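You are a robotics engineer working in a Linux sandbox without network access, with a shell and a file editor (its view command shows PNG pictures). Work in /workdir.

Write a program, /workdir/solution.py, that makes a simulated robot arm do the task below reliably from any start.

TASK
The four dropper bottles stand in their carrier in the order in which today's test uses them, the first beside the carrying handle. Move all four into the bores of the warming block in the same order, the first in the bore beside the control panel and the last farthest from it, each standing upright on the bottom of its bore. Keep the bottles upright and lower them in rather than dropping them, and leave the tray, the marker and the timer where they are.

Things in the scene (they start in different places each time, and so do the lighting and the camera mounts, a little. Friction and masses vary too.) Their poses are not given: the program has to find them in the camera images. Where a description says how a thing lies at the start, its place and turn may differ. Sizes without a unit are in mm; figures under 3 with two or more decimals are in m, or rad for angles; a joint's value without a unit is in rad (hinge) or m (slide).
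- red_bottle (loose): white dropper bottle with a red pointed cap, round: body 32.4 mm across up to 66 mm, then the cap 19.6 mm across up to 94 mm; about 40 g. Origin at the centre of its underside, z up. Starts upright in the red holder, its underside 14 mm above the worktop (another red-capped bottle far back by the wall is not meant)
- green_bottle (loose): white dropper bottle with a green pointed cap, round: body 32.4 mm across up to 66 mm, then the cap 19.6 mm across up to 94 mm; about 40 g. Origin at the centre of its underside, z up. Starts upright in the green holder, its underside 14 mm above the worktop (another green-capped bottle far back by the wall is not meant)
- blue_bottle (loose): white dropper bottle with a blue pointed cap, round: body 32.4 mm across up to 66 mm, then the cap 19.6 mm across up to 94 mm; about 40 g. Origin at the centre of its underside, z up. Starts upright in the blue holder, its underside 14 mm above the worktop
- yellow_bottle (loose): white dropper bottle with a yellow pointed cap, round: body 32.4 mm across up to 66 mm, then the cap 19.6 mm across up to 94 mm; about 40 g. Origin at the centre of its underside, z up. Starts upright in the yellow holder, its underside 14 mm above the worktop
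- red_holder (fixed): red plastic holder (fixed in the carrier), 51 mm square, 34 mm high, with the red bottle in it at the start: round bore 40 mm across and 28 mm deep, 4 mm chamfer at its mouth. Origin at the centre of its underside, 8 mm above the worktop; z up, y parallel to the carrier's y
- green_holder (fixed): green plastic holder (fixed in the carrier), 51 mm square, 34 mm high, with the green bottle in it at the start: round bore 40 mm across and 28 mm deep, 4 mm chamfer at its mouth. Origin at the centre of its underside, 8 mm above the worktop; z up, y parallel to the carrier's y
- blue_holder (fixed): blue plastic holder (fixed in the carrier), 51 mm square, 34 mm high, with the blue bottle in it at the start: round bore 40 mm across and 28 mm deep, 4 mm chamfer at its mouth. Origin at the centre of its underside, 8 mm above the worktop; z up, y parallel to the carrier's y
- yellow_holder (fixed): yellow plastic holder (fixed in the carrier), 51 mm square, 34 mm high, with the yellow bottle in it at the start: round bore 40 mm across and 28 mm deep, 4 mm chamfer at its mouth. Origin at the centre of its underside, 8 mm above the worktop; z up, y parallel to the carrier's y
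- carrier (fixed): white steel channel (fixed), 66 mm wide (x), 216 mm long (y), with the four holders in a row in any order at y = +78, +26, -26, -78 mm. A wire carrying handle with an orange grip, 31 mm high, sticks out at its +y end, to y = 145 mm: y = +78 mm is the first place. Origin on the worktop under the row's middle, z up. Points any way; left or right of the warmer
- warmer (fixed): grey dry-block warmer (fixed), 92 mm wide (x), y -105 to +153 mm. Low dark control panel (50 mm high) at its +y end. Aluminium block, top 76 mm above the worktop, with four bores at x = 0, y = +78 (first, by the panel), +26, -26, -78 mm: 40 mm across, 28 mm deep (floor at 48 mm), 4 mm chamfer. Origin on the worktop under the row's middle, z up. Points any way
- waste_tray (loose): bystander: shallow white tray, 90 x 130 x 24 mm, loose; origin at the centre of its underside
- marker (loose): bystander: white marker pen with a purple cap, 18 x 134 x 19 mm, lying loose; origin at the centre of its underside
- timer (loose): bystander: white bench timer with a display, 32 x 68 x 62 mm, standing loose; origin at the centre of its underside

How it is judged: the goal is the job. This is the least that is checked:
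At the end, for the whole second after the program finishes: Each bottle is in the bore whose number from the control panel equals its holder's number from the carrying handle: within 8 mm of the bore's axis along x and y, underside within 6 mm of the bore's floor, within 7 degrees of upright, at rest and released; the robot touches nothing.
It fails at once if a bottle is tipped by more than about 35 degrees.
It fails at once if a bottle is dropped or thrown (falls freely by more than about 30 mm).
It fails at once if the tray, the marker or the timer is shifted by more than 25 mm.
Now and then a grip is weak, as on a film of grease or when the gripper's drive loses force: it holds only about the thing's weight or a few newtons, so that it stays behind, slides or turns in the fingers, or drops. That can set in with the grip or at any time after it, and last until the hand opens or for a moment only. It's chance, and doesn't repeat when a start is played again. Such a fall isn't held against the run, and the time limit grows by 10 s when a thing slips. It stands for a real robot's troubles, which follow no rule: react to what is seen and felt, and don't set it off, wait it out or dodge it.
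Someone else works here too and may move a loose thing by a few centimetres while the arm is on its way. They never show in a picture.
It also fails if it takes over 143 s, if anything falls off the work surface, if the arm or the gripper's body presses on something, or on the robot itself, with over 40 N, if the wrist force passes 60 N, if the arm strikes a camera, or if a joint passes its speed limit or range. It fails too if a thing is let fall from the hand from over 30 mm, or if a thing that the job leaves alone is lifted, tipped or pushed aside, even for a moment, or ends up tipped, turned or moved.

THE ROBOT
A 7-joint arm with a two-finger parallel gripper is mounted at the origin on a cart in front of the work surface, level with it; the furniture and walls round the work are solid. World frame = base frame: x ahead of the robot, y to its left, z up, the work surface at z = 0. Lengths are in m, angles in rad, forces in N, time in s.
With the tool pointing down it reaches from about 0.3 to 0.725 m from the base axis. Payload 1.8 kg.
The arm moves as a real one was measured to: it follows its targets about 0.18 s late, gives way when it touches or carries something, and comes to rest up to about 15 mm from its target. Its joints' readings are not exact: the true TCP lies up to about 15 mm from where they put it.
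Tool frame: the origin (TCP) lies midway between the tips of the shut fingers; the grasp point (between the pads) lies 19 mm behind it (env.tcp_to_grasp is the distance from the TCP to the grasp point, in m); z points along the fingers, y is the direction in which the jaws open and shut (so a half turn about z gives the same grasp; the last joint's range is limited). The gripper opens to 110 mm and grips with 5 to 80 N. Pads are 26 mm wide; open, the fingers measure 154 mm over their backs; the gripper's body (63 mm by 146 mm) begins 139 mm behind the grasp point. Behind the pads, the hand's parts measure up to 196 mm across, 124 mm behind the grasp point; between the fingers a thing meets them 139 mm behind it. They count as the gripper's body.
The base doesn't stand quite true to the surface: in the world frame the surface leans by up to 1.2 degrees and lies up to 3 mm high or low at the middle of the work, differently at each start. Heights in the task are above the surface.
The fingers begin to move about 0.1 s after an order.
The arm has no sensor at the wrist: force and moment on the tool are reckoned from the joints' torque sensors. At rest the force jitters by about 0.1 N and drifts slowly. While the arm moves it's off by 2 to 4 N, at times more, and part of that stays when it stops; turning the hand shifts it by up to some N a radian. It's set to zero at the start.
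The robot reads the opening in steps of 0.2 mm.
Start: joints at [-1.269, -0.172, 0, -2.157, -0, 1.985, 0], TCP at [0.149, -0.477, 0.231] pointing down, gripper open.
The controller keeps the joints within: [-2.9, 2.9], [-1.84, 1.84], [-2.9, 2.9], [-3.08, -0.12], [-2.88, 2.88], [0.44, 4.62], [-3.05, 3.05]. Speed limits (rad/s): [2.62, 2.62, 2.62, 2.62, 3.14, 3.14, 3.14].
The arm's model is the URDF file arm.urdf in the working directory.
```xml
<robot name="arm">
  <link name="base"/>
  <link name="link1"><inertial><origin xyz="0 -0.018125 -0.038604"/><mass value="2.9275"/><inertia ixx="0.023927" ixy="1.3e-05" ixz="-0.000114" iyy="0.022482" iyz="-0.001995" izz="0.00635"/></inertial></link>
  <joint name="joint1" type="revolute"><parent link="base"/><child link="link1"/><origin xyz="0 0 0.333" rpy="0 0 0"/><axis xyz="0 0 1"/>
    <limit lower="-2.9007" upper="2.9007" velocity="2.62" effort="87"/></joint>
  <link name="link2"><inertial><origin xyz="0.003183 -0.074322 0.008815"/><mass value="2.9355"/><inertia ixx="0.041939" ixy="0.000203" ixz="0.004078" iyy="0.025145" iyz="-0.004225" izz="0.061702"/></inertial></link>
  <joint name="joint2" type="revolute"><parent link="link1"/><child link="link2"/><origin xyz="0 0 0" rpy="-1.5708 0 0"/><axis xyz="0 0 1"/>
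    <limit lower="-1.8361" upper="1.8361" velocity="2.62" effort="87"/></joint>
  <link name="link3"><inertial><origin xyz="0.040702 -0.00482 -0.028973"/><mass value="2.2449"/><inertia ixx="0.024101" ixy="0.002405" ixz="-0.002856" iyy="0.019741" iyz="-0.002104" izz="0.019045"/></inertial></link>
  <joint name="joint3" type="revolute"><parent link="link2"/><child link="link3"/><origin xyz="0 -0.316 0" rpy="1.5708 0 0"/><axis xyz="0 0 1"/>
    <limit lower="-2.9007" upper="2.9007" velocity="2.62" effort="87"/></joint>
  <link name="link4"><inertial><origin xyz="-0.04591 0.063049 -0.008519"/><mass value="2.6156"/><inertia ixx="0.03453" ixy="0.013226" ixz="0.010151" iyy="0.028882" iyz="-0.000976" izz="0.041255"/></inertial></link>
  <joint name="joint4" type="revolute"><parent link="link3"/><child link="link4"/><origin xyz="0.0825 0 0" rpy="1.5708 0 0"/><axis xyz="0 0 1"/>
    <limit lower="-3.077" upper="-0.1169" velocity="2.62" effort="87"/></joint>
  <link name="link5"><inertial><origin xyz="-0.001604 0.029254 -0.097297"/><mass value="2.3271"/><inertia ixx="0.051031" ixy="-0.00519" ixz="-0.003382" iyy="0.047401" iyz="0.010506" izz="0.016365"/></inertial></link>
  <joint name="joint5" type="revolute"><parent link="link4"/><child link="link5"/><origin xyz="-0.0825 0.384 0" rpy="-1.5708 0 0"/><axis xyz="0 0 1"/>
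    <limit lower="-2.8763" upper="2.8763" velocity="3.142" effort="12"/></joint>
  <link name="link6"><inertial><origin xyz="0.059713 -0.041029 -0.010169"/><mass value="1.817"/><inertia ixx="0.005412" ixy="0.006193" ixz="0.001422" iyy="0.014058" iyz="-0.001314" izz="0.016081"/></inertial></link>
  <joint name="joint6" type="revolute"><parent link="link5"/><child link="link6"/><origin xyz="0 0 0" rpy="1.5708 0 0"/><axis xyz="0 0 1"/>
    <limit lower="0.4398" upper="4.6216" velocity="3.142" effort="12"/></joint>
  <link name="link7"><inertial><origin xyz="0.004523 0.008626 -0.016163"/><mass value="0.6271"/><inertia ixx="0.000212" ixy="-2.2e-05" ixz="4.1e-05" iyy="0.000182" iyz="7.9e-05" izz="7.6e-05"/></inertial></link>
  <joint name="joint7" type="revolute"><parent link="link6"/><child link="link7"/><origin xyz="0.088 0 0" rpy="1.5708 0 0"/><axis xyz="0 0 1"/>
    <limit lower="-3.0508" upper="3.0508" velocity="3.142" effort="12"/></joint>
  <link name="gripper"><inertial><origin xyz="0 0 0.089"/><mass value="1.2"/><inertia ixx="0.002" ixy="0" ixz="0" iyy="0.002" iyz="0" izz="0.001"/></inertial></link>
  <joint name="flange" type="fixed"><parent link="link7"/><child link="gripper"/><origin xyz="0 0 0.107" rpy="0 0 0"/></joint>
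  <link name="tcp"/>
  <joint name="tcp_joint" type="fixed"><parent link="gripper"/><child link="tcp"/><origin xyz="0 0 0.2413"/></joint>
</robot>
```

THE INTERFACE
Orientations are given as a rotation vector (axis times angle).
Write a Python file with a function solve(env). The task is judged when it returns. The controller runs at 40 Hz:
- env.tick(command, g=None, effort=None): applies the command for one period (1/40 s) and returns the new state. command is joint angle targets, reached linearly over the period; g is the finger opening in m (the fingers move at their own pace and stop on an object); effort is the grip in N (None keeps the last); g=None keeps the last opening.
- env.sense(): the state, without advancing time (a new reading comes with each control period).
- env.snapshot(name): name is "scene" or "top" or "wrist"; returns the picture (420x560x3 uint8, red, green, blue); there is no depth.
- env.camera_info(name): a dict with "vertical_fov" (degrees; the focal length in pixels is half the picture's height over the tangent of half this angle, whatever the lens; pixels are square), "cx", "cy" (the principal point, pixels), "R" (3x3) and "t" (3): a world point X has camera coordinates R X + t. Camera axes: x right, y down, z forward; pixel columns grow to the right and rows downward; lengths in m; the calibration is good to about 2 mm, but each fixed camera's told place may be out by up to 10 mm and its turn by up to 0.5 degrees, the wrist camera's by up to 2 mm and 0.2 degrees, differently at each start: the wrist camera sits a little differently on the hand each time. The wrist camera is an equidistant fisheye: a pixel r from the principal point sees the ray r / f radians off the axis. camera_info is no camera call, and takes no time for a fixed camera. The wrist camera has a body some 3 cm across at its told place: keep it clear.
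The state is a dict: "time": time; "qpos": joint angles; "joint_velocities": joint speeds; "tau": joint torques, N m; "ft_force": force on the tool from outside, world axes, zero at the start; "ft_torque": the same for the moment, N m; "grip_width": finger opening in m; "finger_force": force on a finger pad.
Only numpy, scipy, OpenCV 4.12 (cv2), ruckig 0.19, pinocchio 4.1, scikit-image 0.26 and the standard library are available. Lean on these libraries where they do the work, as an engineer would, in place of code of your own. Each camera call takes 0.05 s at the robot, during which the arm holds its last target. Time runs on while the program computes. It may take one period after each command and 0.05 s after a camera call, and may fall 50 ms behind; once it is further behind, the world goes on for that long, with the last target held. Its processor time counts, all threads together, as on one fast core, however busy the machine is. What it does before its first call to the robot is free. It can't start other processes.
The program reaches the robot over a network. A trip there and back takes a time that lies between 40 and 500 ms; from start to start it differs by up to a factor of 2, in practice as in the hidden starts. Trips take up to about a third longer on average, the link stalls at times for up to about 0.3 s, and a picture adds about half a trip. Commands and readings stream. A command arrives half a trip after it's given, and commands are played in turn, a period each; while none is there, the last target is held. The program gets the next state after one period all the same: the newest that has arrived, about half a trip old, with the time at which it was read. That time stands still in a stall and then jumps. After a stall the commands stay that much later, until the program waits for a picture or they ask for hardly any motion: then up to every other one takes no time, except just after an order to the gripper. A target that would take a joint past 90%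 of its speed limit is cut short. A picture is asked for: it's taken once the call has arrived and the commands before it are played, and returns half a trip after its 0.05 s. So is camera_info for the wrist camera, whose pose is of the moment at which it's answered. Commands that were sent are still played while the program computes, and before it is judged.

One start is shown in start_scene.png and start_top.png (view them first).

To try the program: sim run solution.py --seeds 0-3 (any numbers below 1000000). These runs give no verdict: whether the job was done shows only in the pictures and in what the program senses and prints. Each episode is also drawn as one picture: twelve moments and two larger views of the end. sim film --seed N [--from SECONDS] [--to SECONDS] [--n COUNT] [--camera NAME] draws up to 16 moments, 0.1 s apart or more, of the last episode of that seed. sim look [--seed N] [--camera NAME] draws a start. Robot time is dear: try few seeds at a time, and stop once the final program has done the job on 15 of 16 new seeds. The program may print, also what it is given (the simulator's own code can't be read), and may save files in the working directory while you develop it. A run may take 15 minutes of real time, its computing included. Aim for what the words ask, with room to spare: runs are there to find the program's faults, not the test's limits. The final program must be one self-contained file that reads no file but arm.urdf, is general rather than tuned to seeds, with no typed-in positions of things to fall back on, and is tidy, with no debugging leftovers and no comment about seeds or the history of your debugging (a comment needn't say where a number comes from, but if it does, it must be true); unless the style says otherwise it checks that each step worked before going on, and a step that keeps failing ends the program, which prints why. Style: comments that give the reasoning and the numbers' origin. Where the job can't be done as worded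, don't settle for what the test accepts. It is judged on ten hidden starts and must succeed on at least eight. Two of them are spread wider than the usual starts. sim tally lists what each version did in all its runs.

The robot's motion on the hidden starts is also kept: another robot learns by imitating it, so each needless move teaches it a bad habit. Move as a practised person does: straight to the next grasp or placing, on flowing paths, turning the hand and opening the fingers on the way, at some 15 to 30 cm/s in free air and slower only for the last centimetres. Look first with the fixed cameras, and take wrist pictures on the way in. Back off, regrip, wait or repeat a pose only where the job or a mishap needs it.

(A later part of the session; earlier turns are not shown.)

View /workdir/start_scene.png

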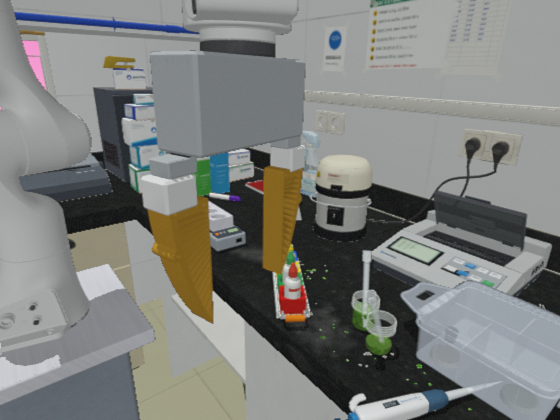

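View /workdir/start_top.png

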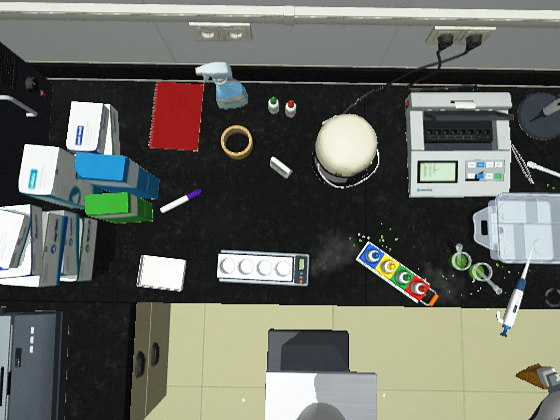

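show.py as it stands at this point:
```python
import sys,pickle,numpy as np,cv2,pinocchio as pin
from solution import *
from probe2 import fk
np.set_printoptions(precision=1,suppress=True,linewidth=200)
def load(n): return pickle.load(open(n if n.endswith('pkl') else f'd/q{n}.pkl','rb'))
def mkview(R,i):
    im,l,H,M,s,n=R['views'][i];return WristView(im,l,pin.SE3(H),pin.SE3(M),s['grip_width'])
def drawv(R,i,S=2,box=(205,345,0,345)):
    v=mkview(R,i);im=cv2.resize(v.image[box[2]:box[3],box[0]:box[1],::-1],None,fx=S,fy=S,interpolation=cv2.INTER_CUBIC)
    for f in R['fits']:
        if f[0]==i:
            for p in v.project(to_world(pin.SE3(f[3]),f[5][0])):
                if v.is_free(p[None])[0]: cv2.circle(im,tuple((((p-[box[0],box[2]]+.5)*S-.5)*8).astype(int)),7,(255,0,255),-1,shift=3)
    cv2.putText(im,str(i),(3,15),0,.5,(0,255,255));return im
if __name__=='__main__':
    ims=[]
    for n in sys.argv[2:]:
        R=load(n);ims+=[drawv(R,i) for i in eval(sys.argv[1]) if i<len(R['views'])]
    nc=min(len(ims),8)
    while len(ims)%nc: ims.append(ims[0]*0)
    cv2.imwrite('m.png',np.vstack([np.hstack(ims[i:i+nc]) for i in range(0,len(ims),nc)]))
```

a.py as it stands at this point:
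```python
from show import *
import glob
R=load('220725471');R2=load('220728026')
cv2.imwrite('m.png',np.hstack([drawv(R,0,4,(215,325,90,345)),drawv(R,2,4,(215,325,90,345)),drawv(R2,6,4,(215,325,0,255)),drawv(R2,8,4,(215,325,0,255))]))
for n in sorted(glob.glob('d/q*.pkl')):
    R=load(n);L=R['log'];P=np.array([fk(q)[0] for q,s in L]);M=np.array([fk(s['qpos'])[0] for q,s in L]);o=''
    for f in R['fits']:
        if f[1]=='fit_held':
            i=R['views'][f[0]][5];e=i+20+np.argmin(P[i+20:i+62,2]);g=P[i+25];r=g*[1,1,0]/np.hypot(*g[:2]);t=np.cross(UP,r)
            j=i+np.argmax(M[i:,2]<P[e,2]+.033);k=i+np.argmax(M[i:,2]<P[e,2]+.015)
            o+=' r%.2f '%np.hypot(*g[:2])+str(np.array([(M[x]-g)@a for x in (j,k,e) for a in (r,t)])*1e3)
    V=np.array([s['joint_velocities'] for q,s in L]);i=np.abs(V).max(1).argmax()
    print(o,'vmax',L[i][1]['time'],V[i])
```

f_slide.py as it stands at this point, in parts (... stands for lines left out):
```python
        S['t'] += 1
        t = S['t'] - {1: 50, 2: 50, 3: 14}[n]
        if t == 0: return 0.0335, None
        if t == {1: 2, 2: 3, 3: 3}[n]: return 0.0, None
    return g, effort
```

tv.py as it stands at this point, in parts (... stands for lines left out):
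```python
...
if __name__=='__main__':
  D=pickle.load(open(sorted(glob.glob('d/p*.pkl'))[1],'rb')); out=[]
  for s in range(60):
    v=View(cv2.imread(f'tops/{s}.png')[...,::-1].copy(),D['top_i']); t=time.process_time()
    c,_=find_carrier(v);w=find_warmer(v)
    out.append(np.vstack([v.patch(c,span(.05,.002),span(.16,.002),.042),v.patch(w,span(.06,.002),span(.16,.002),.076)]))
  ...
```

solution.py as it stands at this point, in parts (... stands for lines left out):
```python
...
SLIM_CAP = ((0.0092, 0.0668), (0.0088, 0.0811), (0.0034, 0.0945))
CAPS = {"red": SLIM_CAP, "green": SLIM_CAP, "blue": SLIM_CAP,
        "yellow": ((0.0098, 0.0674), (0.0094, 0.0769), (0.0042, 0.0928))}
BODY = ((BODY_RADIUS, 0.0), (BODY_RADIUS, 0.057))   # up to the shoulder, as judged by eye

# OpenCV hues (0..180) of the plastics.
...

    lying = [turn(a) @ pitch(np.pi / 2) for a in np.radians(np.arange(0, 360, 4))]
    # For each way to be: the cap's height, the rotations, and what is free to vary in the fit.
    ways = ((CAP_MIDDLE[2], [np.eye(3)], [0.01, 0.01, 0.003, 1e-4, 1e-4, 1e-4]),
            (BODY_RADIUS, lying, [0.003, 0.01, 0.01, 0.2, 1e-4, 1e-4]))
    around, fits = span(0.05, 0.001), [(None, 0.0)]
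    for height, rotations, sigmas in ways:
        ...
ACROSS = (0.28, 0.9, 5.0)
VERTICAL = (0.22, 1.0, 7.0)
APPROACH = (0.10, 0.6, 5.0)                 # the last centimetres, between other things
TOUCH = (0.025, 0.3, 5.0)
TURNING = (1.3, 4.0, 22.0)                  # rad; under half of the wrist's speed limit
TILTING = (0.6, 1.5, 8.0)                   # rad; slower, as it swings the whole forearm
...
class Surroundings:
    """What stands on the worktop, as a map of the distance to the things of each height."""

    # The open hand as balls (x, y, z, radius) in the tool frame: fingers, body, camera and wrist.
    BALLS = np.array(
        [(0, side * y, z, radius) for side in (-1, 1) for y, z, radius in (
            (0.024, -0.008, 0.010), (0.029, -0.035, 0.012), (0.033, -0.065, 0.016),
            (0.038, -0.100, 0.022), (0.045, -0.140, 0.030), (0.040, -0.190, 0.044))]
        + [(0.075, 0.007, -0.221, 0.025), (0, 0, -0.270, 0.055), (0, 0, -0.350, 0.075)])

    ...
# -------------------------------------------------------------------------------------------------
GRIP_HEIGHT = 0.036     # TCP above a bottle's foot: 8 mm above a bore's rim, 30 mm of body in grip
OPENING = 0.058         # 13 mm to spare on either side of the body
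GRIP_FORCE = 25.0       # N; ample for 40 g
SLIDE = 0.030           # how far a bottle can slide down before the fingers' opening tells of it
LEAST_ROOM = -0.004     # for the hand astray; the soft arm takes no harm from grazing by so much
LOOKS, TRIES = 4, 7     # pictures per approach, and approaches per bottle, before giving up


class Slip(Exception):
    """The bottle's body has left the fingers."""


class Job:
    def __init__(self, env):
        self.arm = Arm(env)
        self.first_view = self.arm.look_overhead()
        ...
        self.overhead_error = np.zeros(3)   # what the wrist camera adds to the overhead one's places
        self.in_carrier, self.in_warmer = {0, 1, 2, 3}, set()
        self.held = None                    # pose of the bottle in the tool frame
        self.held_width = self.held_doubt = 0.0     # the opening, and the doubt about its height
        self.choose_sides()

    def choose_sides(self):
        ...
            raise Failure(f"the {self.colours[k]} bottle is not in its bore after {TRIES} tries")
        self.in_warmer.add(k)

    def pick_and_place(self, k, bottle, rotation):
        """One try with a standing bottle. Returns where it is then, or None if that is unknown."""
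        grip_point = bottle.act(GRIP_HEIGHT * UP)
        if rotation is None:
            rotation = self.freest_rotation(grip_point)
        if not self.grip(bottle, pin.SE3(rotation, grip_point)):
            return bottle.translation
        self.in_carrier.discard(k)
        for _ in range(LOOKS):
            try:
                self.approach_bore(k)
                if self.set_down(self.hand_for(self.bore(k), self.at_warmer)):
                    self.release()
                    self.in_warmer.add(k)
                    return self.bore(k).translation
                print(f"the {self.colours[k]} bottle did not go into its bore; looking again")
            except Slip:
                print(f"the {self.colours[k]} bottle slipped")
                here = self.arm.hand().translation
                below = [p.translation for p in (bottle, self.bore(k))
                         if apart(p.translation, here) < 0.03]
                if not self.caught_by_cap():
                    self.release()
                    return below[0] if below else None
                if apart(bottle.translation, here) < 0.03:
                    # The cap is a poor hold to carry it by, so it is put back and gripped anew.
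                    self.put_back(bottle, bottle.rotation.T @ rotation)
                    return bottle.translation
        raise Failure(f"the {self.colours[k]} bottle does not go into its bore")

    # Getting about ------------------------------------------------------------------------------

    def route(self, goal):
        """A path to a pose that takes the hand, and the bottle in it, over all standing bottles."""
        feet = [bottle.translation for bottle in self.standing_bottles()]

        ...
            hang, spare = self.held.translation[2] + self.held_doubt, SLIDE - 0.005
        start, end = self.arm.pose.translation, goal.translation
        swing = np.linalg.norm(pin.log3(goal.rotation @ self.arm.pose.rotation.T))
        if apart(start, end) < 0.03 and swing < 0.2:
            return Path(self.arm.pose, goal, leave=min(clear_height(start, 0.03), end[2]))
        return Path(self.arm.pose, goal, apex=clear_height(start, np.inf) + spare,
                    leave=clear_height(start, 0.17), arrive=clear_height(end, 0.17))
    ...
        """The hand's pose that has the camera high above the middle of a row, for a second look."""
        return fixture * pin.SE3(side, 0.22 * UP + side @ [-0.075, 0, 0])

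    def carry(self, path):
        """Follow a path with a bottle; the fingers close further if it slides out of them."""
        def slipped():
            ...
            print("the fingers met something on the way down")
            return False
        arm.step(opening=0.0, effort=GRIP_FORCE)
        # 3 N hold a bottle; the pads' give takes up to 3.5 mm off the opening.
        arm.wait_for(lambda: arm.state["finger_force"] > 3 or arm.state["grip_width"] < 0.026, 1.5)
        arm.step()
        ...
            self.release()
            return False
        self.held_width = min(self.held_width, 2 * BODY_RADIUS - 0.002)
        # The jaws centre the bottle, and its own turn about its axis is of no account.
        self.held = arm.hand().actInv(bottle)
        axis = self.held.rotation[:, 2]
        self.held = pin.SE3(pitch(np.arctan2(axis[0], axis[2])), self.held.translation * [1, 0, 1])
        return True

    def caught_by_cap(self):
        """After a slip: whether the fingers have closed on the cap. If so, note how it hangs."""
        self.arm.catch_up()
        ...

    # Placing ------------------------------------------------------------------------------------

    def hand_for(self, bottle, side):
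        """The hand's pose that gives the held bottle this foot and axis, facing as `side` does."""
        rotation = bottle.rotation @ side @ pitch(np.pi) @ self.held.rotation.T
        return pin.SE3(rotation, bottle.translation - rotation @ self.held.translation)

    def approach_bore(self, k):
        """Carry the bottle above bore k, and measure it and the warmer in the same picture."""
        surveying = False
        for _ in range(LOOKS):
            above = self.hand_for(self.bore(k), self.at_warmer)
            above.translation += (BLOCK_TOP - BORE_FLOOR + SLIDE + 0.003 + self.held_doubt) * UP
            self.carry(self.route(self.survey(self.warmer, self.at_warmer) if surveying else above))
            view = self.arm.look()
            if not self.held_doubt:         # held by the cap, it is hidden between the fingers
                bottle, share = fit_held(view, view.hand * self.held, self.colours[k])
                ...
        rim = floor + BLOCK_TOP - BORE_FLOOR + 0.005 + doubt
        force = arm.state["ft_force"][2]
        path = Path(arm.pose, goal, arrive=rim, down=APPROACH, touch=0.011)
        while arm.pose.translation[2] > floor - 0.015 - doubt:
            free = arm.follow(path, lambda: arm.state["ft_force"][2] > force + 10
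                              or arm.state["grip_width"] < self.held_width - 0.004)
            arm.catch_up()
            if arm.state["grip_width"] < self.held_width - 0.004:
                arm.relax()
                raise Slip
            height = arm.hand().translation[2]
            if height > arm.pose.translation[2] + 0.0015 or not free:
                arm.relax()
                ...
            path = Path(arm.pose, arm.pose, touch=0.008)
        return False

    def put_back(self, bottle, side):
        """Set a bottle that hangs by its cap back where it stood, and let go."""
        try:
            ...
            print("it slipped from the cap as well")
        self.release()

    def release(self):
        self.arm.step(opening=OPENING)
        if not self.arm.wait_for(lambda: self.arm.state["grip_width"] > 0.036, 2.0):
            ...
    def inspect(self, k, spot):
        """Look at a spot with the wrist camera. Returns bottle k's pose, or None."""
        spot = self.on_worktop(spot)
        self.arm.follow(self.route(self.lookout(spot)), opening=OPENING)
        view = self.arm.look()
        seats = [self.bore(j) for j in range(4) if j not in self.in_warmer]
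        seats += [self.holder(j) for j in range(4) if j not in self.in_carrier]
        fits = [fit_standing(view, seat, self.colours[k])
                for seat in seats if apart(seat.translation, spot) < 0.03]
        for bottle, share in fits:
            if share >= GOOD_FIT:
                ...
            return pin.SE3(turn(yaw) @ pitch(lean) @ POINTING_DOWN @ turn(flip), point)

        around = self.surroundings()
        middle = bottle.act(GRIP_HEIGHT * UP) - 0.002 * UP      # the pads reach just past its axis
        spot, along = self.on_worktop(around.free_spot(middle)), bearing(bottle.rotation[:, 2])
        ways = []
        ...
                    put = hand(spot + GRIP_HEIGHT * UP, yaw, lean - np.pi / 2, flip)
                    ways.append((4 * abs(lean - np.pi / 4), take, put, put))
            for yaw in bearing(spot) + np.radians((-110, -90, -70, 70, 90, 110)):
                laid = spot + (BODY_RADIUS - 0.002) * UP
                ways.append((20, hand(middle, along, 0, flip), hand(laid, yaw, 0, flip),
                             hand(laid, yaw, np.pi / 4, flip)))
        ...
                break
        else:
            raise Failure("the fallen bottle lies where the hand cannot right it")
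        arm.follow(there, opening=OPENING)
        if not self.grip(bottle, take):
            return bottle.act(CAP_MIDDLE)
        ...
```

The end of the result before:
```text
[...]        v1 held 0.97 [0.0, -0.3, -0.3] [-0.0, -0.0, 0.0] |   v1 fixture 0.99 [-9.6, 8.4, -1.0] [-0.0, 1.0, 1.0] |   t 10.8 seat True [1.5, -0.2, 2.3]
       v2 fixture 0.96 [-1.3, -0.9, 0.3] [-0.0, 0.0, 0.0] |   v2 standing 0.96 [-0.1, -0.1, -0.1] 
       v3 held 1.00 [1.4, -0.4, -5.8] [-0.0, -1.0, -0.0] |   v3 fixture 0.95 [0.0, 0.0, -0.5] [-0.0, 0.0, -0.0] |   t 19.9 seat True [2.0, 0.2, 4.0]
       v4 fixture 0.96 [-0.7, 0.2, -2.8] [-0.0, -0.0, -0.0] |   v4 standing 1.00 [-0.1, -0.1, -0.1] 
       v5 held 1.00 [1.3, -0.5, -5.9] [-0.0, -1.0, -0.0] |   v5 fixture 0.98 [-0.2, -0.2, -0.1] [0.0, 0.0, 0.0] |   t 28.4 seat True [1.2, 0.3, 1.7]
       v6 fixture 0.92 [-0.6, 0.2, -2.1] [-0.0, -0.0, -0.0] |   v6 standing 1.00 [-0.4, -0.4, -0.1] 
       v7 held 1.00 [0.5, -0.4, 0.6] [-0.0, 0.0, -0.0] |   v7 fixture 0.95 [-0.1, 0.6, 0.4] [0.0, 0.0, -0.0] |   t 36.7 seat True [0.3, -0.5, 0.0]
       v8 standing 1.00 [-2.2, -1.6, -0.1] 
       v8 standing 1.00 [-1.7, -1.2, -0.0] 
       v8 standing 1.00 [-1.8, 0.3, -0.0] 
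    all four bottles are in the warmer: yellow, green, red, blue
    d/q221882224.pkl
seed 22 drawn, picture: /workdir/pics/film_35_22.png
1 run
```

```bash
cd /workdir; python - <<'E'
s=open('solution.py').read()
def rep(a,b):
    global s
    assert s.count(a)==1,a
    s=s.replace(a,b)
rep("[0.01, 0.01, 0.003, 1e-4, 1e-4, 1e-4]","[0.01, 0.01, 1e-4, 1e-4, 1e-4, 1e-4]");rep("[0.003, 0.01, 0.01, 0.2, 1e-4, 1e-4]","[1e-4, 0.01, 0.01, 0.2, 1e-4, 1e-4]")
rep("floor - 0.015 - doubt","floor - 0.020 - doubt")
rep("GRIP_FORCE = 25.0 ","NARROW_OPENING = 0.046  # for a dropped bottle, which may lie close to something\nGRIP_FORCE = 25.0 ")
rep("self.route(self.lookout(spot)), opening=OPENING","self.route(self.lookout(spot)), opening=NARROW_OPENING");rep("arm.follow(there, opening=OPENING)","arm.follow(there)")
rep('''    # The open hand as balls (x, y, z, radius) in the tool frame: fingers, body, camera and wrist.''','''    # The hand at its narrow opening as balls (x, y, z, radius) in the tool frame: the fingers and
    # the body on either side, then the camera and the wrist.''')
rep('''(0.024, -0.008, 0.010), (0.029, -0.035, 0.012), (0.033, -0.065, 0.016),
            (0.038, -0.100, 0.022), (0.045, -0.140, 0.030)''','''(0.018, -0.008, 0.010), (0.023, -0.035, 0.012), (0.027, -0.065, 0.016),
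            (0.032, -0.100, 0.022), (0.039, -0.140, 0.030)''')
open('solution.py','w').write(s)
E
sed -i 's/t == {1: 2, 2: 3, 3: 3}/t == {1: 5, 2: 6, 3: 6}/' f_slide.py; cat solution.py rec.py f_slide.py > dev2.py; sim run dev2.py --seeds 22-23; cat solution.py rec.py f_drop.py > dev.py; sim run dev.py --seeds 20 | grep -v "^ *v[0-9]* \(fixture\|standing\)"
```

```text
seed 22: ran (83.73 s, 0.92 s of it while the program computed)
  peaks (forces smoothed over 0.04 s; joint_speed as a share of its limit): {'wrist_N': 6.6, 'joint_speed': 0.57}
  printed:
       v0 fixture 0.97 [11.7, -8.8, 6.4] [-0.0, 0.0, 1.0] |   v0 standing 1.00 [-0.2, 1.0, -0.1] 
    the yellow bottle slipped
       v1 on_worktop 0.79 [21.1, 68.0, 16.2] [82.0, 60.0, -82.0] |righting a fallen bottle
       v2 on_worktop 0.81 [21.4, 66.2, 16.2] [82.0, 60.0, -82.0] |righting a fallen bottle
       v3 on_worktop 0.85 [21.4, 65.3, 16.2] [82.0, 60.0, -82.0] |righting a fallen bottle
       t 42.4 seat True [1.8, -0.6, -5.3]
       v4 on_worktop 0.96 [2.8, -8.2, -0.0] [-0.0, -0.0, -0.0] |   v5 held 1.00 [0.9, -0.5, -0.1] [0.0, -0.0, 0.0] |   v5 fixture 0.98 [-9.4, 8.5, -1.2] [-0.0, 1.0, 1.0] |   t 51.4 seat True [1.8, -0.4, 2.4]
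       v6 fixture 0.95 [-1.2, -0.9, 0.3] [-0.0, 0.0, 0.0] |   v6 standing 1.00 [-0.1, -0.1, -0.1] 
       v7 held 1.00 [0.5, -0.2, -0.4] [-0.0, -0.0, 0.0] |   v7 fixture 0.95 [-0.2, -0.1, -0.4] [-0.0, 0.0, -0.0] |   t 60.6 seat True [1.2, -0.3, 3.0]
       v8 fixture 0.96 [-0.6, 0.1, -2.9] [-0.0, -0.0, -0.0] |   v8 standing 0.96 [-0.1, 0.0, -0.1] 
       v9 held 1.00 [0.7, -0.4, -0.3] [-0.0, -0.0, 0.0] |   v9 fixture 0.99 [-0.2, -0.1, -0.3] [0.0, 0.0, 0.0] |   t 69.3 seat True [0.8, -0.1, 0.8]
       v10 fixture 0.89 [-0.6, -0.2, -1.2] [-0.0, -0.0, -0.0] |   v10 standing 1.00 [-0.5, -0.1, -0.1] 
    the blue bottle slipped
       v11 fixture 0.89 [-0.2, 0.5, -1.0] [0.0, -0.0, 0.0] |   v11 standing 1.00 [-2.0, -0.4, -0.1] 
       v12 held 1.00 [0.7, -0.3, 0.6] [-0.0, 0.0, -0.0] |   v12 fixture 0.95 [-0.1, 0.6, 0.5] [0.0, 0.0, -0.0] |   t 81.0 seat True [0.3, 0.1, -0.1]
       v13 standing 1.00 [-1.7, 0.1, -0.0] 
       v13 standing 1.00 [-1.4, -0.3, 0.0] 
       v13 standing 1.00 [-1.1, -0.2, -0.0] 
    all four bottles are in the warmer: yellow, green, red, blue
    d/q222160606.pkl
seed 23: ran (75.11 s, 1.1 s of it while the program computed)
  peaks (forces smoothed over 0.04 s; joint_speed as a share of its limit): {'wrist_N': 5.67, 'joint_speed': 0.58}
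  printed:
       v0 fixture 0.91 [-2.3, 5.6, 14.6] [0.0, 0.0, 2.0] |   v0 standing 1.00 [-0.1, -1.5, -0.1] 
    the yellow bottle slipped
       v1 on_worktop 0.44 [5.5, 1.0, -0.0] [0.0, 0.0, 0.0] |   v2 on_worktop 0.53 [5.5, 0.7, -0.0] [0.0, 0.0, 0.0] |the grip did not take
       v3 on_worktop 0.75 [-25.2, -76.1, 16.2] [-58.0, 76.0, 58.0] |righting a fallen bottle
       v4 on_worktop 0.71 [-17.4, -72.0, 16.2] [-56.0, 77.0, 56.0] |righting a fallen bottle
       t 40.2 seat True [0.9, 1.3, -7.0]
       v5 on_worktop 0.86 [-5.6, -7.1, -0.0] [-0.0, -0.0, -0.0] |   v6 held 1.00 [0.5, -0.6, -0.6] [0.0, -0.0, 0.0] |   v6 fixture 0.90 [-5.0, 4.3, -4.1] [1.0, -0.0, 0.0] |   t 49.0 seat True [1.1, -0.5, 1.4]
       v7 fixture 0.93 [-0.9, -0.1, 1.4] [0.0, 0.0, 0.0] |   v7 standing 0.92 [0.3, -0.3, -0.1] 
       v8 held 1.00 [0.1, -0.2, -0.3] [-0.0, -0.0, 0.0] |   v8 fixture 0.90 [-0.6, -1.0, -2.0] [0.0, -0.0, 0.0] |   t 57.1 seat True [1.9, -0.4, 3.4]
       v9 fixture 0.92 [-0.3, -0.4, -0.2] [0.0, -0.0, 0.0] |   v9 standing 0.92 [0.2, -0.0, -0.1] 
       v10 held 1.00 [0.2, -0.3, -0.7] [0.0, -0.0, 0.0] |   v10 fixture 0.88 [-1.0, -0.2, 1.7] [-0.0, -0.0, -0.0] |   t 64.7 seat True [1.5, 0.0, 1.9]
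       v11 fixture 0.96 [-1.4, -0.1, -0.2] [-0.0, -0.0, 0.0] |   v11 standing 0.92 [0.2, -0.2, -0.1] 
       v12 held 0.97 [0.1, -0.2, -0.5] [-0.0, -0.0, 0.0] |   v12 fixture 0.93 [-0.8, -0.2, 0.8] [-0.0, 0.0, 0.0] |   t 72.3 seat True [2.1, -0.4, 1.7]
       v13 standing 1.00 [1.5, 2.8, -0.0] 
       v13 standing 1.00 [0.9, 1.5, -0.3] 
       v13 standing 1.00 [-0.0, 1.3, -0.3] 
       v13 standing 1.00 [0.1, 2.0, -0.1] 
    all four bottles are in the warmer: yellow, blue, red, green
    d/q222118354.pkl
seed 22 drawn, picture: /workdir/pics/film_37_22.png
seed 23 drawn, picture: /workdir/pics/film_37_23.png
2 run
seed 20: ran (83.29 s, 1.6 s of it while the program computed)
  peaks (forces smoothed over 0.04 s; joint_speed as a share of its limit): {'wrist_N': 8.83, 'joint_speed': 0.58}
  printed:
       v1 held 0.97 [-0.3, -0.2, -0.7] [-0.0, -0.0, 0.0] |   v1 fixture 0.96 [8.4, 7.9, 0.2] [1.0, 1.0, -0.0] |   t 11.1 seat True [0.0, -0.4, 0.5]
    the red bottle slipped
       v3 on_worktop 0.50 [61.6, 32.8, 16.2] [112.0, 27.0, -112.0] |righting a fallen bottle
    the grip did not take
       v4 on_worktop 0.51 [68.4, 41.6, 16.2] [111.0, 28.0, -111.0] |righting a fallen bottle
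       t 39.3 seat True [1.2, 0.9, 0.8]
       v5 on_worktop 0.60 [13.8, 76.3, 16.2] [76.0, 65.0, -76.0] |righting a fallen bottle
       t 53.1 seat True [2.1, -0.8, -6.0]
       v6 on_worktop 0.76 [7.9, -9.7, -0.0] [-0.0, -0.0, -0.0] |   v7 held 0.97 [1.0, -0.8, -0.3] [0.0, -0.0, 0.0] |   v7 fixture 0.94 [-0.4, -1.2, -0.4] [0.0, 0.0, -0.0] |   t 62.5 seat True [1.4, -1.1, 2.0]
       v9 held 1.00 [0.3, -0.3, 0.0] [-0.0, -0.0, 0.0] |   v9 fixture 0.95 [-0.8, -1.1, 0.1] [-0.0, 0.0, -0.0] |   t 71.7 seat True [-0.3, -1.3, -0.3]
       v11 held 0.97 [0.0, -0.1, -0.2] [-0.0, -0.0, 0.0] |   v11 fixture 0.97 [-0.6, -1.2, 0.3] [-0.0, 0.0, 0.0] |   t 80.4 seat True [-0.1, -0.6, -0.7]
    all four bottles are in the warmer: blue, red, green, yellow
    d/q222344788.pkl
seed 20 drawn, picture: /workdir/pics/film_38_20.png
1 run
```

```bash
cd /workdir; python - <<'E'
from show import *
B=(200,360,60,260)
cv2.imwrite('m.png',np.vstack([np.hstack([drawv(load(n),i,4,B) for n,i in r]) for r in [[('222118354',1),('222118354',2),('222118354',3)],[('222344788',3),('222344788',4),('222344788',5)]]]))
for n,i in [('222118354',2),('222344788',3)]:
    R=load(n);a=R['views'][i][5];b=R['views'][i+1][5];L=R['log'][a:b];k=int(np.argmin([s['grip_width'] for q,s in L]))
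    for q,s in L[k-24:k+6:2]: print('%.2f'%s['time'],fk(q)[0]*1e3,fk(s['qpos'])[0]*1e3,s['ft_force'],round(s['grip_width']*1e3,1),round(s['finger_force'],1))
    print()
E
```

View /workdir/m.png

```text
15.08 [528.1  84.2  66. ] [528.6  84.4  82. ] [-7.7 -0.1  0.1] 46.0 0.0
15.13 [528.1  84.2  61.1] [528.5  84.4  76.9] [-7.7  1.9  0.3] 46.0 0.0
15.18 [528.1  84.2  56.6] [528.4  84.4  72.7] [-8.2  2.   0.7] 46.0 0.0
15.22 [528.1  84.2  53.3] [528.3  84.4  67.7] [-7.4  2.1  1.4] 46.0 0.0
15.28 [528.1  84.2  51.4] [528.2  84.4  61.9] [-7.5  1.7  1.4] 46.0 0.0
15.33 [528.1  84.2  50.7] [528.2  84.4  57.4] [-9.5  2.6  2. ] 46.0 0.0
15.38 [528.1  84.2  50.6] [528.3  84.4  53.8] [-9.3  0.7  0.4] 46.0 0.0
15.43 [528.1  84.2  50.6] [528.3  84.4  51.9] [-8.1  1.5  0.9] 46.0 0.0
15.47 [528.1  84.2  50.6] [528.2  84.4  50.8] [-8.2  2.1  1.1] 46.0 0.0
15.53 [528.1  84.2  50.6] [528.1  84.4  50.6] [-8.5  2.2  2. ] 46.0 0.0
15.57 [528.1  84.2  50.6] [528.1  84.4  50.6] [-8.5  2.2  1.6] 45.3 0.0
15.62 [528.1  84.2  50.6] [528.1  84.4  50.6] [-8.6  2.2  1.8] 36.8 0.2
15.68 [528.1  84.2  50.6] [528.2  84.4  50.6] [-7.8  1.7  3.8] 16.1 29.8
15.73 [528.1  84.2  50.6] [528.4  84.5  50.6] [-9.7  1.6  2.7] 16.1 28.5
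15.77 [528.1  84.2  50.6] [528.4  84.5  50.6] [-9.5  1.5  2.9] 16.1 28.5

27.10 [388.7 -10.2  23.1] [387.5 -10.5  53.6] [ 4.2 -2.   1.8] 46.0 0.0
27.16 [388.7 -10.2  22. ] [387.5 -10.5  47.7] [ 5.1 -0.9  0.7] 46.0 0.0
27.20 [388.7 -10.2  21.8] [387.5 -10.5  43.5] [ 3.9 -0.8  1.3] 46.0 0.0
27.25 [388.7 -10.2  21.8] [387.5 -10.5  38.5] [ 4.1 -1.   1.7] 46.0 0.0
27.30 [388.7 -10.2  21.8] [387.5 -10.5  33.5] [ 3.5 -2.6  2.9] 46.0 0.2
27.36 [388.7 -10.2  21.8] [387.5  -9.9  28.4] [ 1.7  3.9 10.2] 46.0 5.8
27.40 [388.7 -10.2  21.8] [387.2  -8.1  26.2] [ 0.9  2.5 10.3] 46.0 5.6
27.45 [388.7 -10.2  21.8] [387.9  -6.6  25.5] [ 2.8 -0.1  3.2] 46.0 2.2
27.50 [388.7 -10.2  22.2] [388.4  -6.1  25.4] [ 4.6 -0.2  2.2] 46.0 0.9
27.56 [388.7 -10.2  24. ] [388.5  -6.   25.2] [ 4.8 -0.5  2.4] 46.0 1.0
27.60 [388.7 -10.2  28. ] [388.5  -6.   24.9] [5.2 0.1 2.9] 46.0 1.2
27.63 [388.7 -10.2  34.4] [388.6  -6.   24.8] [ 5.7 -1.   1.2] 42.9 0.3
27.71 [388.7 -10.2  43.1] [388.6  -6.   24. ] [3.8 0.4 9.1] 26.8 25.3
27.75 [388.7 -10.2  53.4] [388.6  -6.   24. ] [ 4.2 -0.2  7.9] 26.8 25.0
27.80 [388.7 -10.2  64.3] [388.6  -6.   24. ] [4.3 0.2 5.6] 28.6 5.3
```

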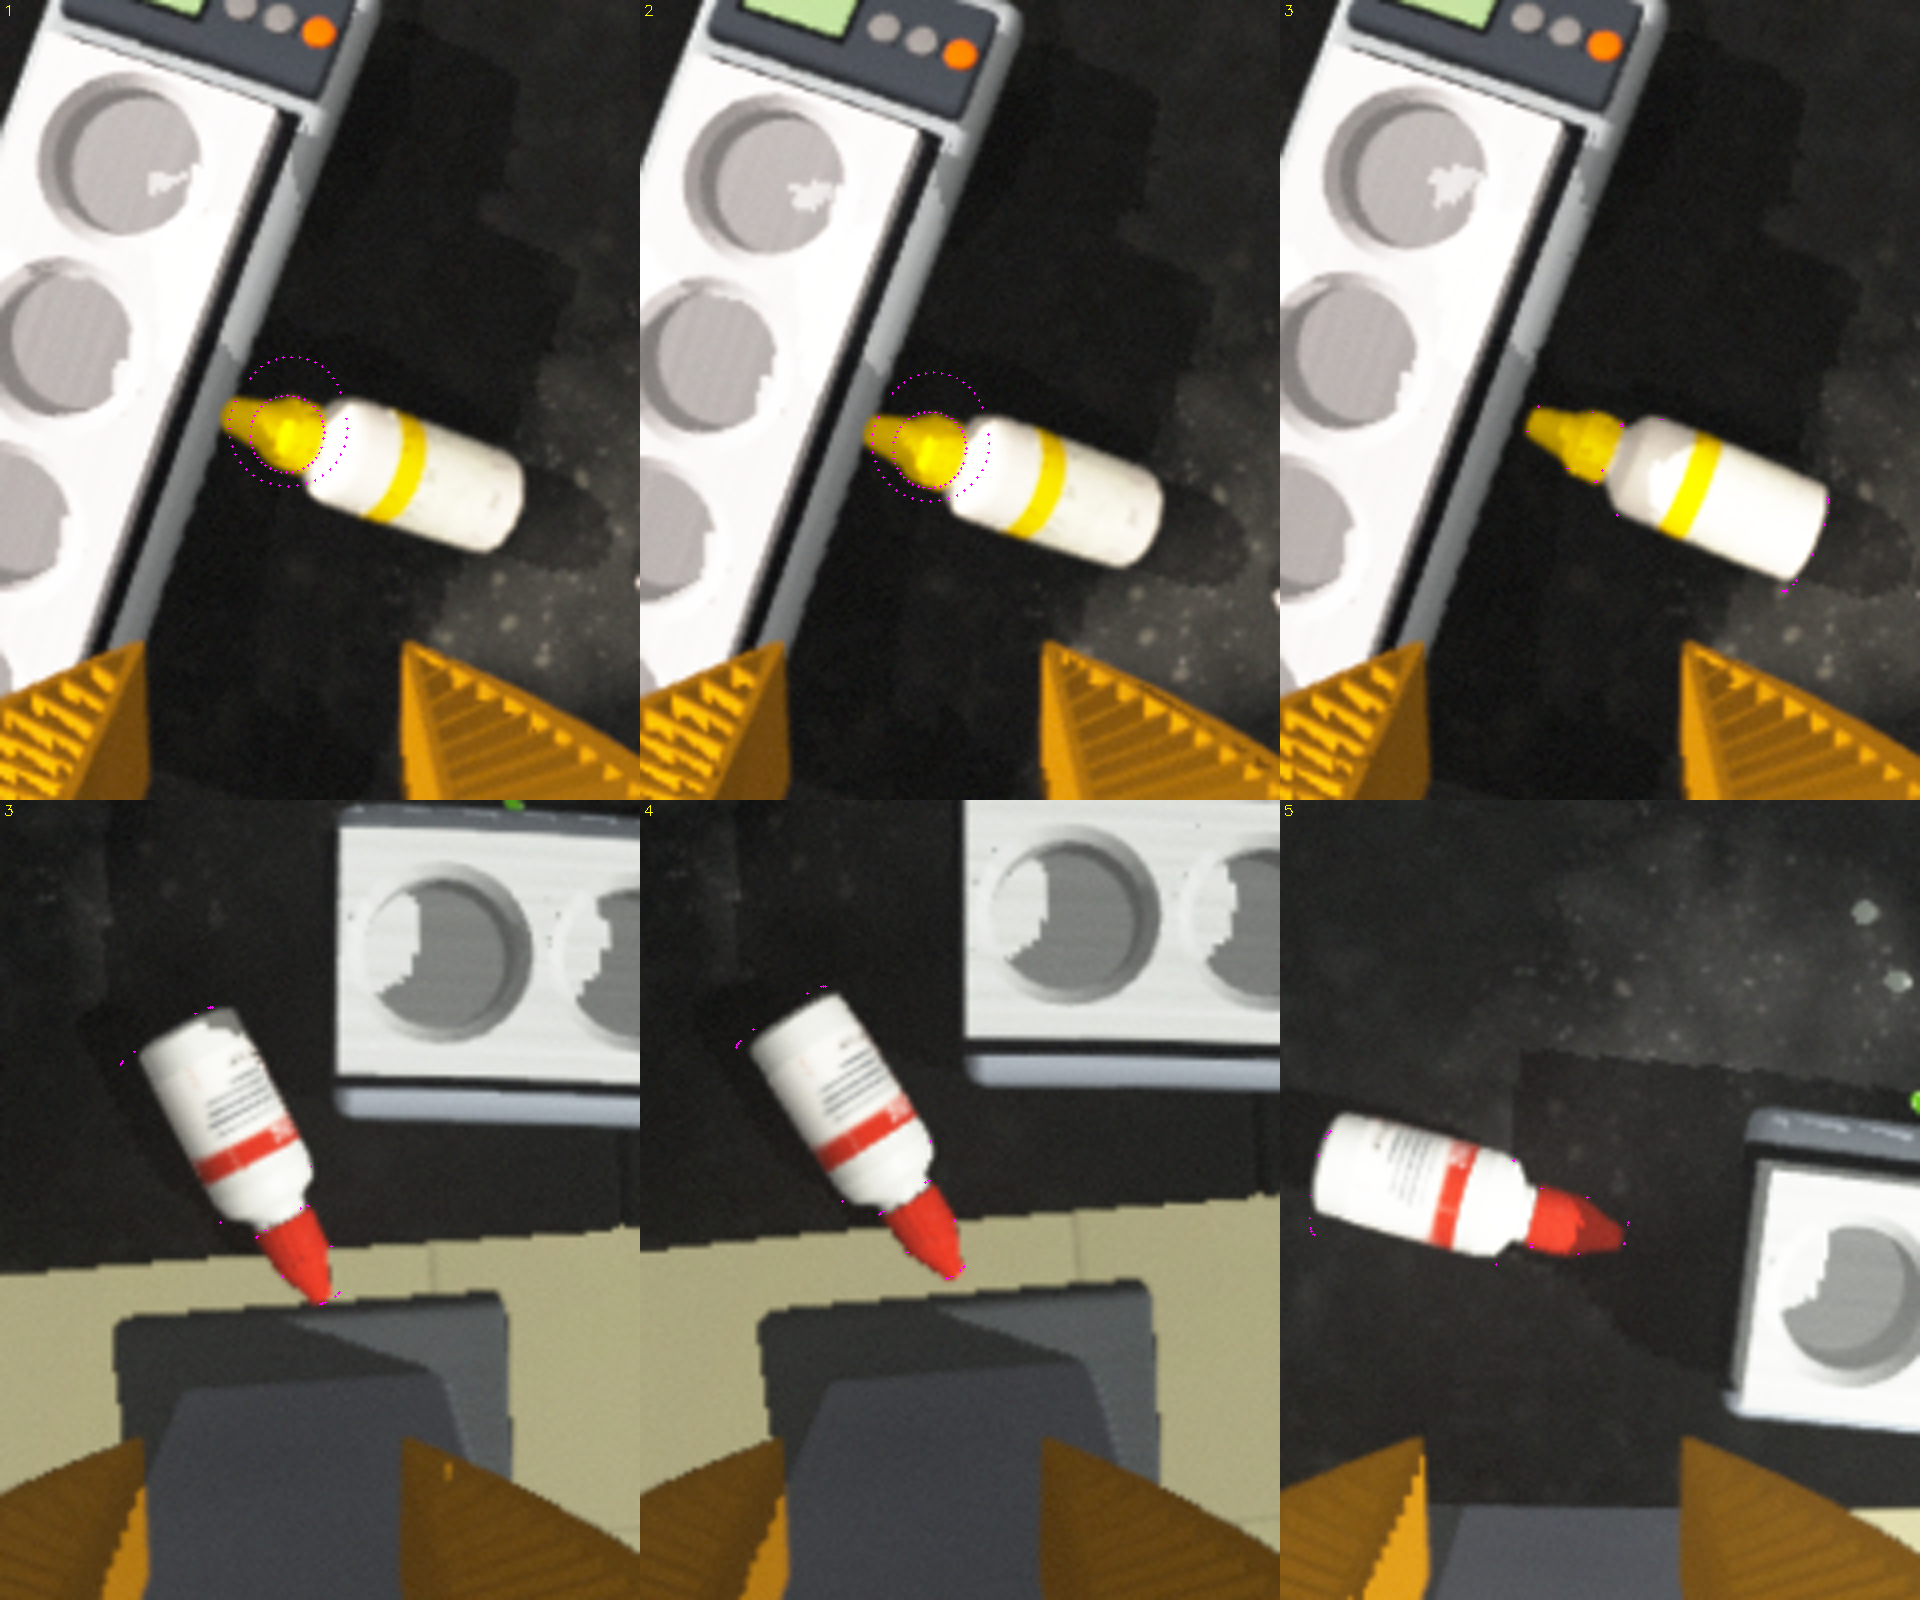

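```bash
cd /workdir; python - <<'E'
s=open('solution.py').read()
def rep(a,b):
    global s
    assert s.count(a)==1,a
    s=s.replace(a,b)
rep("BODY = ((BODY_RADIUS, 0.0), (BODY_RADIUS, 0.057))   # up to the shoulder, as judged by eye","BODY = ((0.0152, 0.001), (0.0152, 0.056))           # as it looks, up to the shoulder; by eye")
rep("- 0.002 * UP      # the pads","- 0.004 * UP      # the pads");rep("(BODY_RADIUS - 0.002) * UP","(BODY_RADIUS - 0.004) * UP")
rep('''class Slip(Exception):
    """The bottle's body has left the fingers."""
''','''class Slip(Exception):
    """The fingers have lost their hold on the bottle's body, with the TCP at `where`."""

    def __init__(self, where):
        self.where = where
''')
rep("SLIDE = 0.030 ","LEAST_FORCE = 3.0       # N; a bottle was seen to hold at 4.6 N and to stay behind at 1.7 N\nBODY_WIDTH = 0.024      # the pads give, so the body reads 27 to 32 mm and the cap under 20 mm\nSLIDE = 0.030 ")
rep("        self.held_width = self.held_doubt = 0.0     # the opening, and the doubt about its height\n","        self.held_doubt = 0.0               # how uncertain its height is; only if held by the cap\n")
a=s.index('    def pick_and_place');b=s.index('    # Getting about')
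s=s[:a]+'''    def pick_and_place(self, k, bottle, rotation):
        """One try with a standing bottle. Returns where it is then, or None if that is unknown."""
        grip_point = bottle.act(GRIP_HEIGHT * UP)
        grasp = pin.SE3(self.freest_rotation(grip_point) if rotation is None else rotation,
                        grip_point)
        if not self.grip(bottle, grasp):
            return bottle.translation
        self.in_carrier.discard(k)
        for _ in range(LOOKS):
            try:
                self.approach_bore(k, grip_point)
                if self.set_down(self.hand_for_bore(k)):
                    # Held by the cap, the rim feels much like the floor; then a look must tell.
                    if not self.held_doubt:
                        self.in_warmer.add(k)
                    self.release()
                    return self.bore(k).translation
                print(f"the {self.colours[k]} bottle did not go into its bore; looking again")
            except Slip as slip:
                print(f"the {self.colours[k]} bottle slipped")
                self.arm.catch_up()
                width = self.arm.state["grip_width"]
                if width < CAP_RADIUS:      # nothing is left between the fingers
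                    self.release()
                    return next((p.translation for p in (bottle, self.bore(k))
                                 if apart(p.translation, slip.where) < NEARBY), None)
                if apart(grip_point, self.arm.pose.translation) < NEARBY:
                    self.put_back(grasp)
                    return bottle.translation
                if width < BODY_WIDTH:      # caught somewhere on the cap: go on, it hangs lower
                    self.held.translation[2], self.held_doubt = 0.075, 0.013
        raise Failure(f"the {self.colours[k]} bottle does not go into its bore")

'''+s[b:]
rep("LEAST_ROOM = ","NEARBY = 0.03           # as good as straight above\nLEAST_ROOM = ")
rep("apart(start, end) < 0.03 and","apart(start, end) < NEARBY and");rep("clear_height(start, 0.03)","clear_height(start, NEARBY)");rep("apart(seat.translation, spot) < 0.03]","apart(seat.translation, spot) < NEARBY]")
a=s.index('    def carry(');b=s.index('    # Picking')
s=s[:a]+'''    def hold_lost(self):
        """Whether the fingers have closed further, as they do when the bottle slides out."""
        return self.arm.state["grip_width"] < (CAP_RADIUS if self.held_doubt else BODY_WIDTH)

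    def carry(self, path, source=None):
        """Follow a path with a bottle; raises Slip if it slides out of the fingers.

        While still above the `source`, where the bottle can go back, a grip that has lost its
        force counts as a slip too. Later on, the bore is the nearest safe place.
        """
        def alarm():
            here = self.arm.hand().translation
            weak = (self.arm.state["finger_force"] < LEAST_FORCE and source is not None
                    and apart(source, self.arm.pose.translation) < 0.005)
            if weak or self.hold_lost():
                slips.append(Slip(here))
            return bool(slips)

        slips = []
        if not self.arm.follow(path, alarm):
            raise slips[0]

'''+s[b:]
a=s.index('        # 3 N hold a bottle');b=s.index('        # The jaws centre')
s=s[:a]+'''        arm.wait_for(lambda: arm.state["grip_width"] < 2 * BODY_RADIUS + 0.002, 2.0)
        firm = arm.wait_for(lambda: arm.state["finger_force"] > 2 * LEAST_FORCE, 0.3)
        if self.hold_lost() or not (firm or arm.state["finger_force"] > LEAST_FORCE):
            print("the grip did not take")
            self.release()
            return False
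'''+s[b:]
rep('''        firm = arm.wait_for(lambda: arm.state["finger_force"] > 2 * LEAST_FORCE, 0.3)
        if self.hold_lost() or not (firm or arm.state["finger_force"] > LEAST_FORCE):
''','''        arm.wait_for(lambda: arm.state["finger_force"] > GRIP_FORCE / 2, 0.3)
        if (self.hold_lost() or arm.state["finger_force"] < LEAST_FORCE
                or arm.state["grip_width"] > 2 * BODY_RADIUS + 0.002):
''')
a=s.index('    def caught_by_cap');b=s.index('    # Placing')
s=s[:a]+'''    def put_back(self, grasp):
        """Lower a badly held bottle to where it stood, however far it has slid, and let go."""
        arm, force = self.arm, self.arm.state["ft_force"][2]
        arm.follow(Path(arm.pose, grasp, arrive=arm.pose.translation[2], down=FEELING),
                   lambda: arm.state["ft_force"][2] > force + 5)
        arm.catch_up()
        arm.relax()
        self.release()

'''+s[b:]
rep("TOUCH = (0.025","FEELING = (0.05, 0.4, 5.0)                  # for a contact that may come anywhere\nTOUCH = (0.025")
a=s.index('    def put_back(self, bottle, side)');b=s.index('    def release(')
s=s[:a]+s[b:]
a=s.index('    def hand_for(');b=s.index('    def approach_bore')
s=s[:a]+'''    def hand_for_bore(self, k):
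        """The hand's pose that stands the held bottle upright on the floor of bore k."""
        rotation = self.warmer.rotation @ self.at_warmer @ pitch(np.pi) @ self.held.rotation.T
        return pin.SE3(rotation, self.bore(k).translation - rotation @ self.held.translation)

'''+s[b:]
rep("def approach_bore(self, k):","def approach_bore(self, k, source):");rep("self.hand_for(self.bore(k), self.at_warmer)","self.hand_for_bore(k)")
rep('''            self.carry(self.route(self.survey(self.warmer, self.at_warmer) if surveying else above))
''','''            goal = self.survey(self.warmer, self.at_warmer) if surveying else above
            self.carry(self.route(goal), source)
''')
rep('''force + 10
                              or arm.state["grip_width"] < self.held_width - 0.004)
            arm.catch_up()
            if arm.state["grip_width"] < self.held_width - 0.004:
                arm.relax()
                raise Slip
''','''force + 10 or self.hold_lost())
            arm.catch_up()
            if self.hold_lost():
                arm.relax()
                raise Slip(arm.pose.translation)
''')
open('solution.py','w').write(s)
E
cat > a.py <<'E'
from show import *
import glob,solution
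T=pin.SE3.Identity();T.translation[2]=3;print(T.translation)
D=pickle.load(open(sorted(glob.glob('d/p*.pkl'))[1],'rb'));i=D['top_i'];mp=solution.match_plan;O=[]
def m2(plan,boxes,angles):
    s,p=mp(plan,boxes,angles)
    if len(angles)>20:
        g=grid(PLAN_X,PLAN_Y,0.);l=to_world(p.inverse(),g);pl=plan.copy();pl[(abs(l[...,0])<.06)&(abs(l[...,1])<.17)]=plan.min() if len(boxes)==2 else .15
        s2,p2=mp(pl,boxes,angles);O.append((s,s2))
    return s,p
solution.match_plan=m2
for s in range(60):
    v=View(cv2.imread(f'tops/{s}.png')[...,::-1].copy(),i,told_pose(i));find_carrier(v);find_warmer(v)
O=np.array(O).reshape(-1,4);np.set_printoptions(precision=2);print(O.min(0),O.max(0),(O[:,0]-O[:,1]).min(),np.sort(O[:,2]-O[:,3])[:8])
E
python a.py
cat > f_slide.py <<'E'

def FAULT(S, g, effort):
    j = S.get('job'); n = S['n']
    if j and j.held is not None and n in (1, 2, 4, 5):
        S['t'] += 1
        t = S['t'] - {1: 14, 2: 1000, 4: 55, 5: 55}[n]
        if t == 0: return 0.0335, None
        if t == {1: 5, 2: 4, 4: 4, 5: 4}[n]: return 0.0, None
    return g, effort
E
cat solution.py rec.py f_slide.py > dev2.py; sim run dev2.py --seeds 24
```

```text
[0. 0. 3.]
[0.51 0.33 0.56 0.43] [0.67 0.51 0.76 0.54] 0.0417686402797699 [0.05 0.09 0.1  0.1  0.1  0.11 0.12 0.12]
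seed 24: ran (16.91 s, 0.61 s of it while the program computed)
  peaks (forces smoothed over 0.04 s; joint_speed as a share of its limit): {'wrist_N': 2.51, 'joint_speed': 0.41}
  printed:
       v0 fixture 0.96 [20.8, -12.4, 9.9] [0.0, -0.0, -1.0] |   v0 standing 0.96 [-1.5, -0.1, -0.1] 
    the blue bottle slipped
       v1 fixture 0.90 [-0.3, -0.7, -0.4] [0.0, -0.0, 0.0] |   v1 standing 0.40 [-6.2, -5.8, -0.1] 
       v2 on_worktop 0.35 [74.7, -3.1, 16.2] [122.0, 11.0, -122.0] |   v3 on_worktop 0.47 [77.4, -11.7, 16.2] [125.0, 5.0, -125.0] |righting a fallen bottle
    Stopped: the fallen bottle lies where the hand cannot right it
    d/q222501039.pkl
seed 24 drawn, picture: /workdir/pics/film_39_24.png
1 run
```

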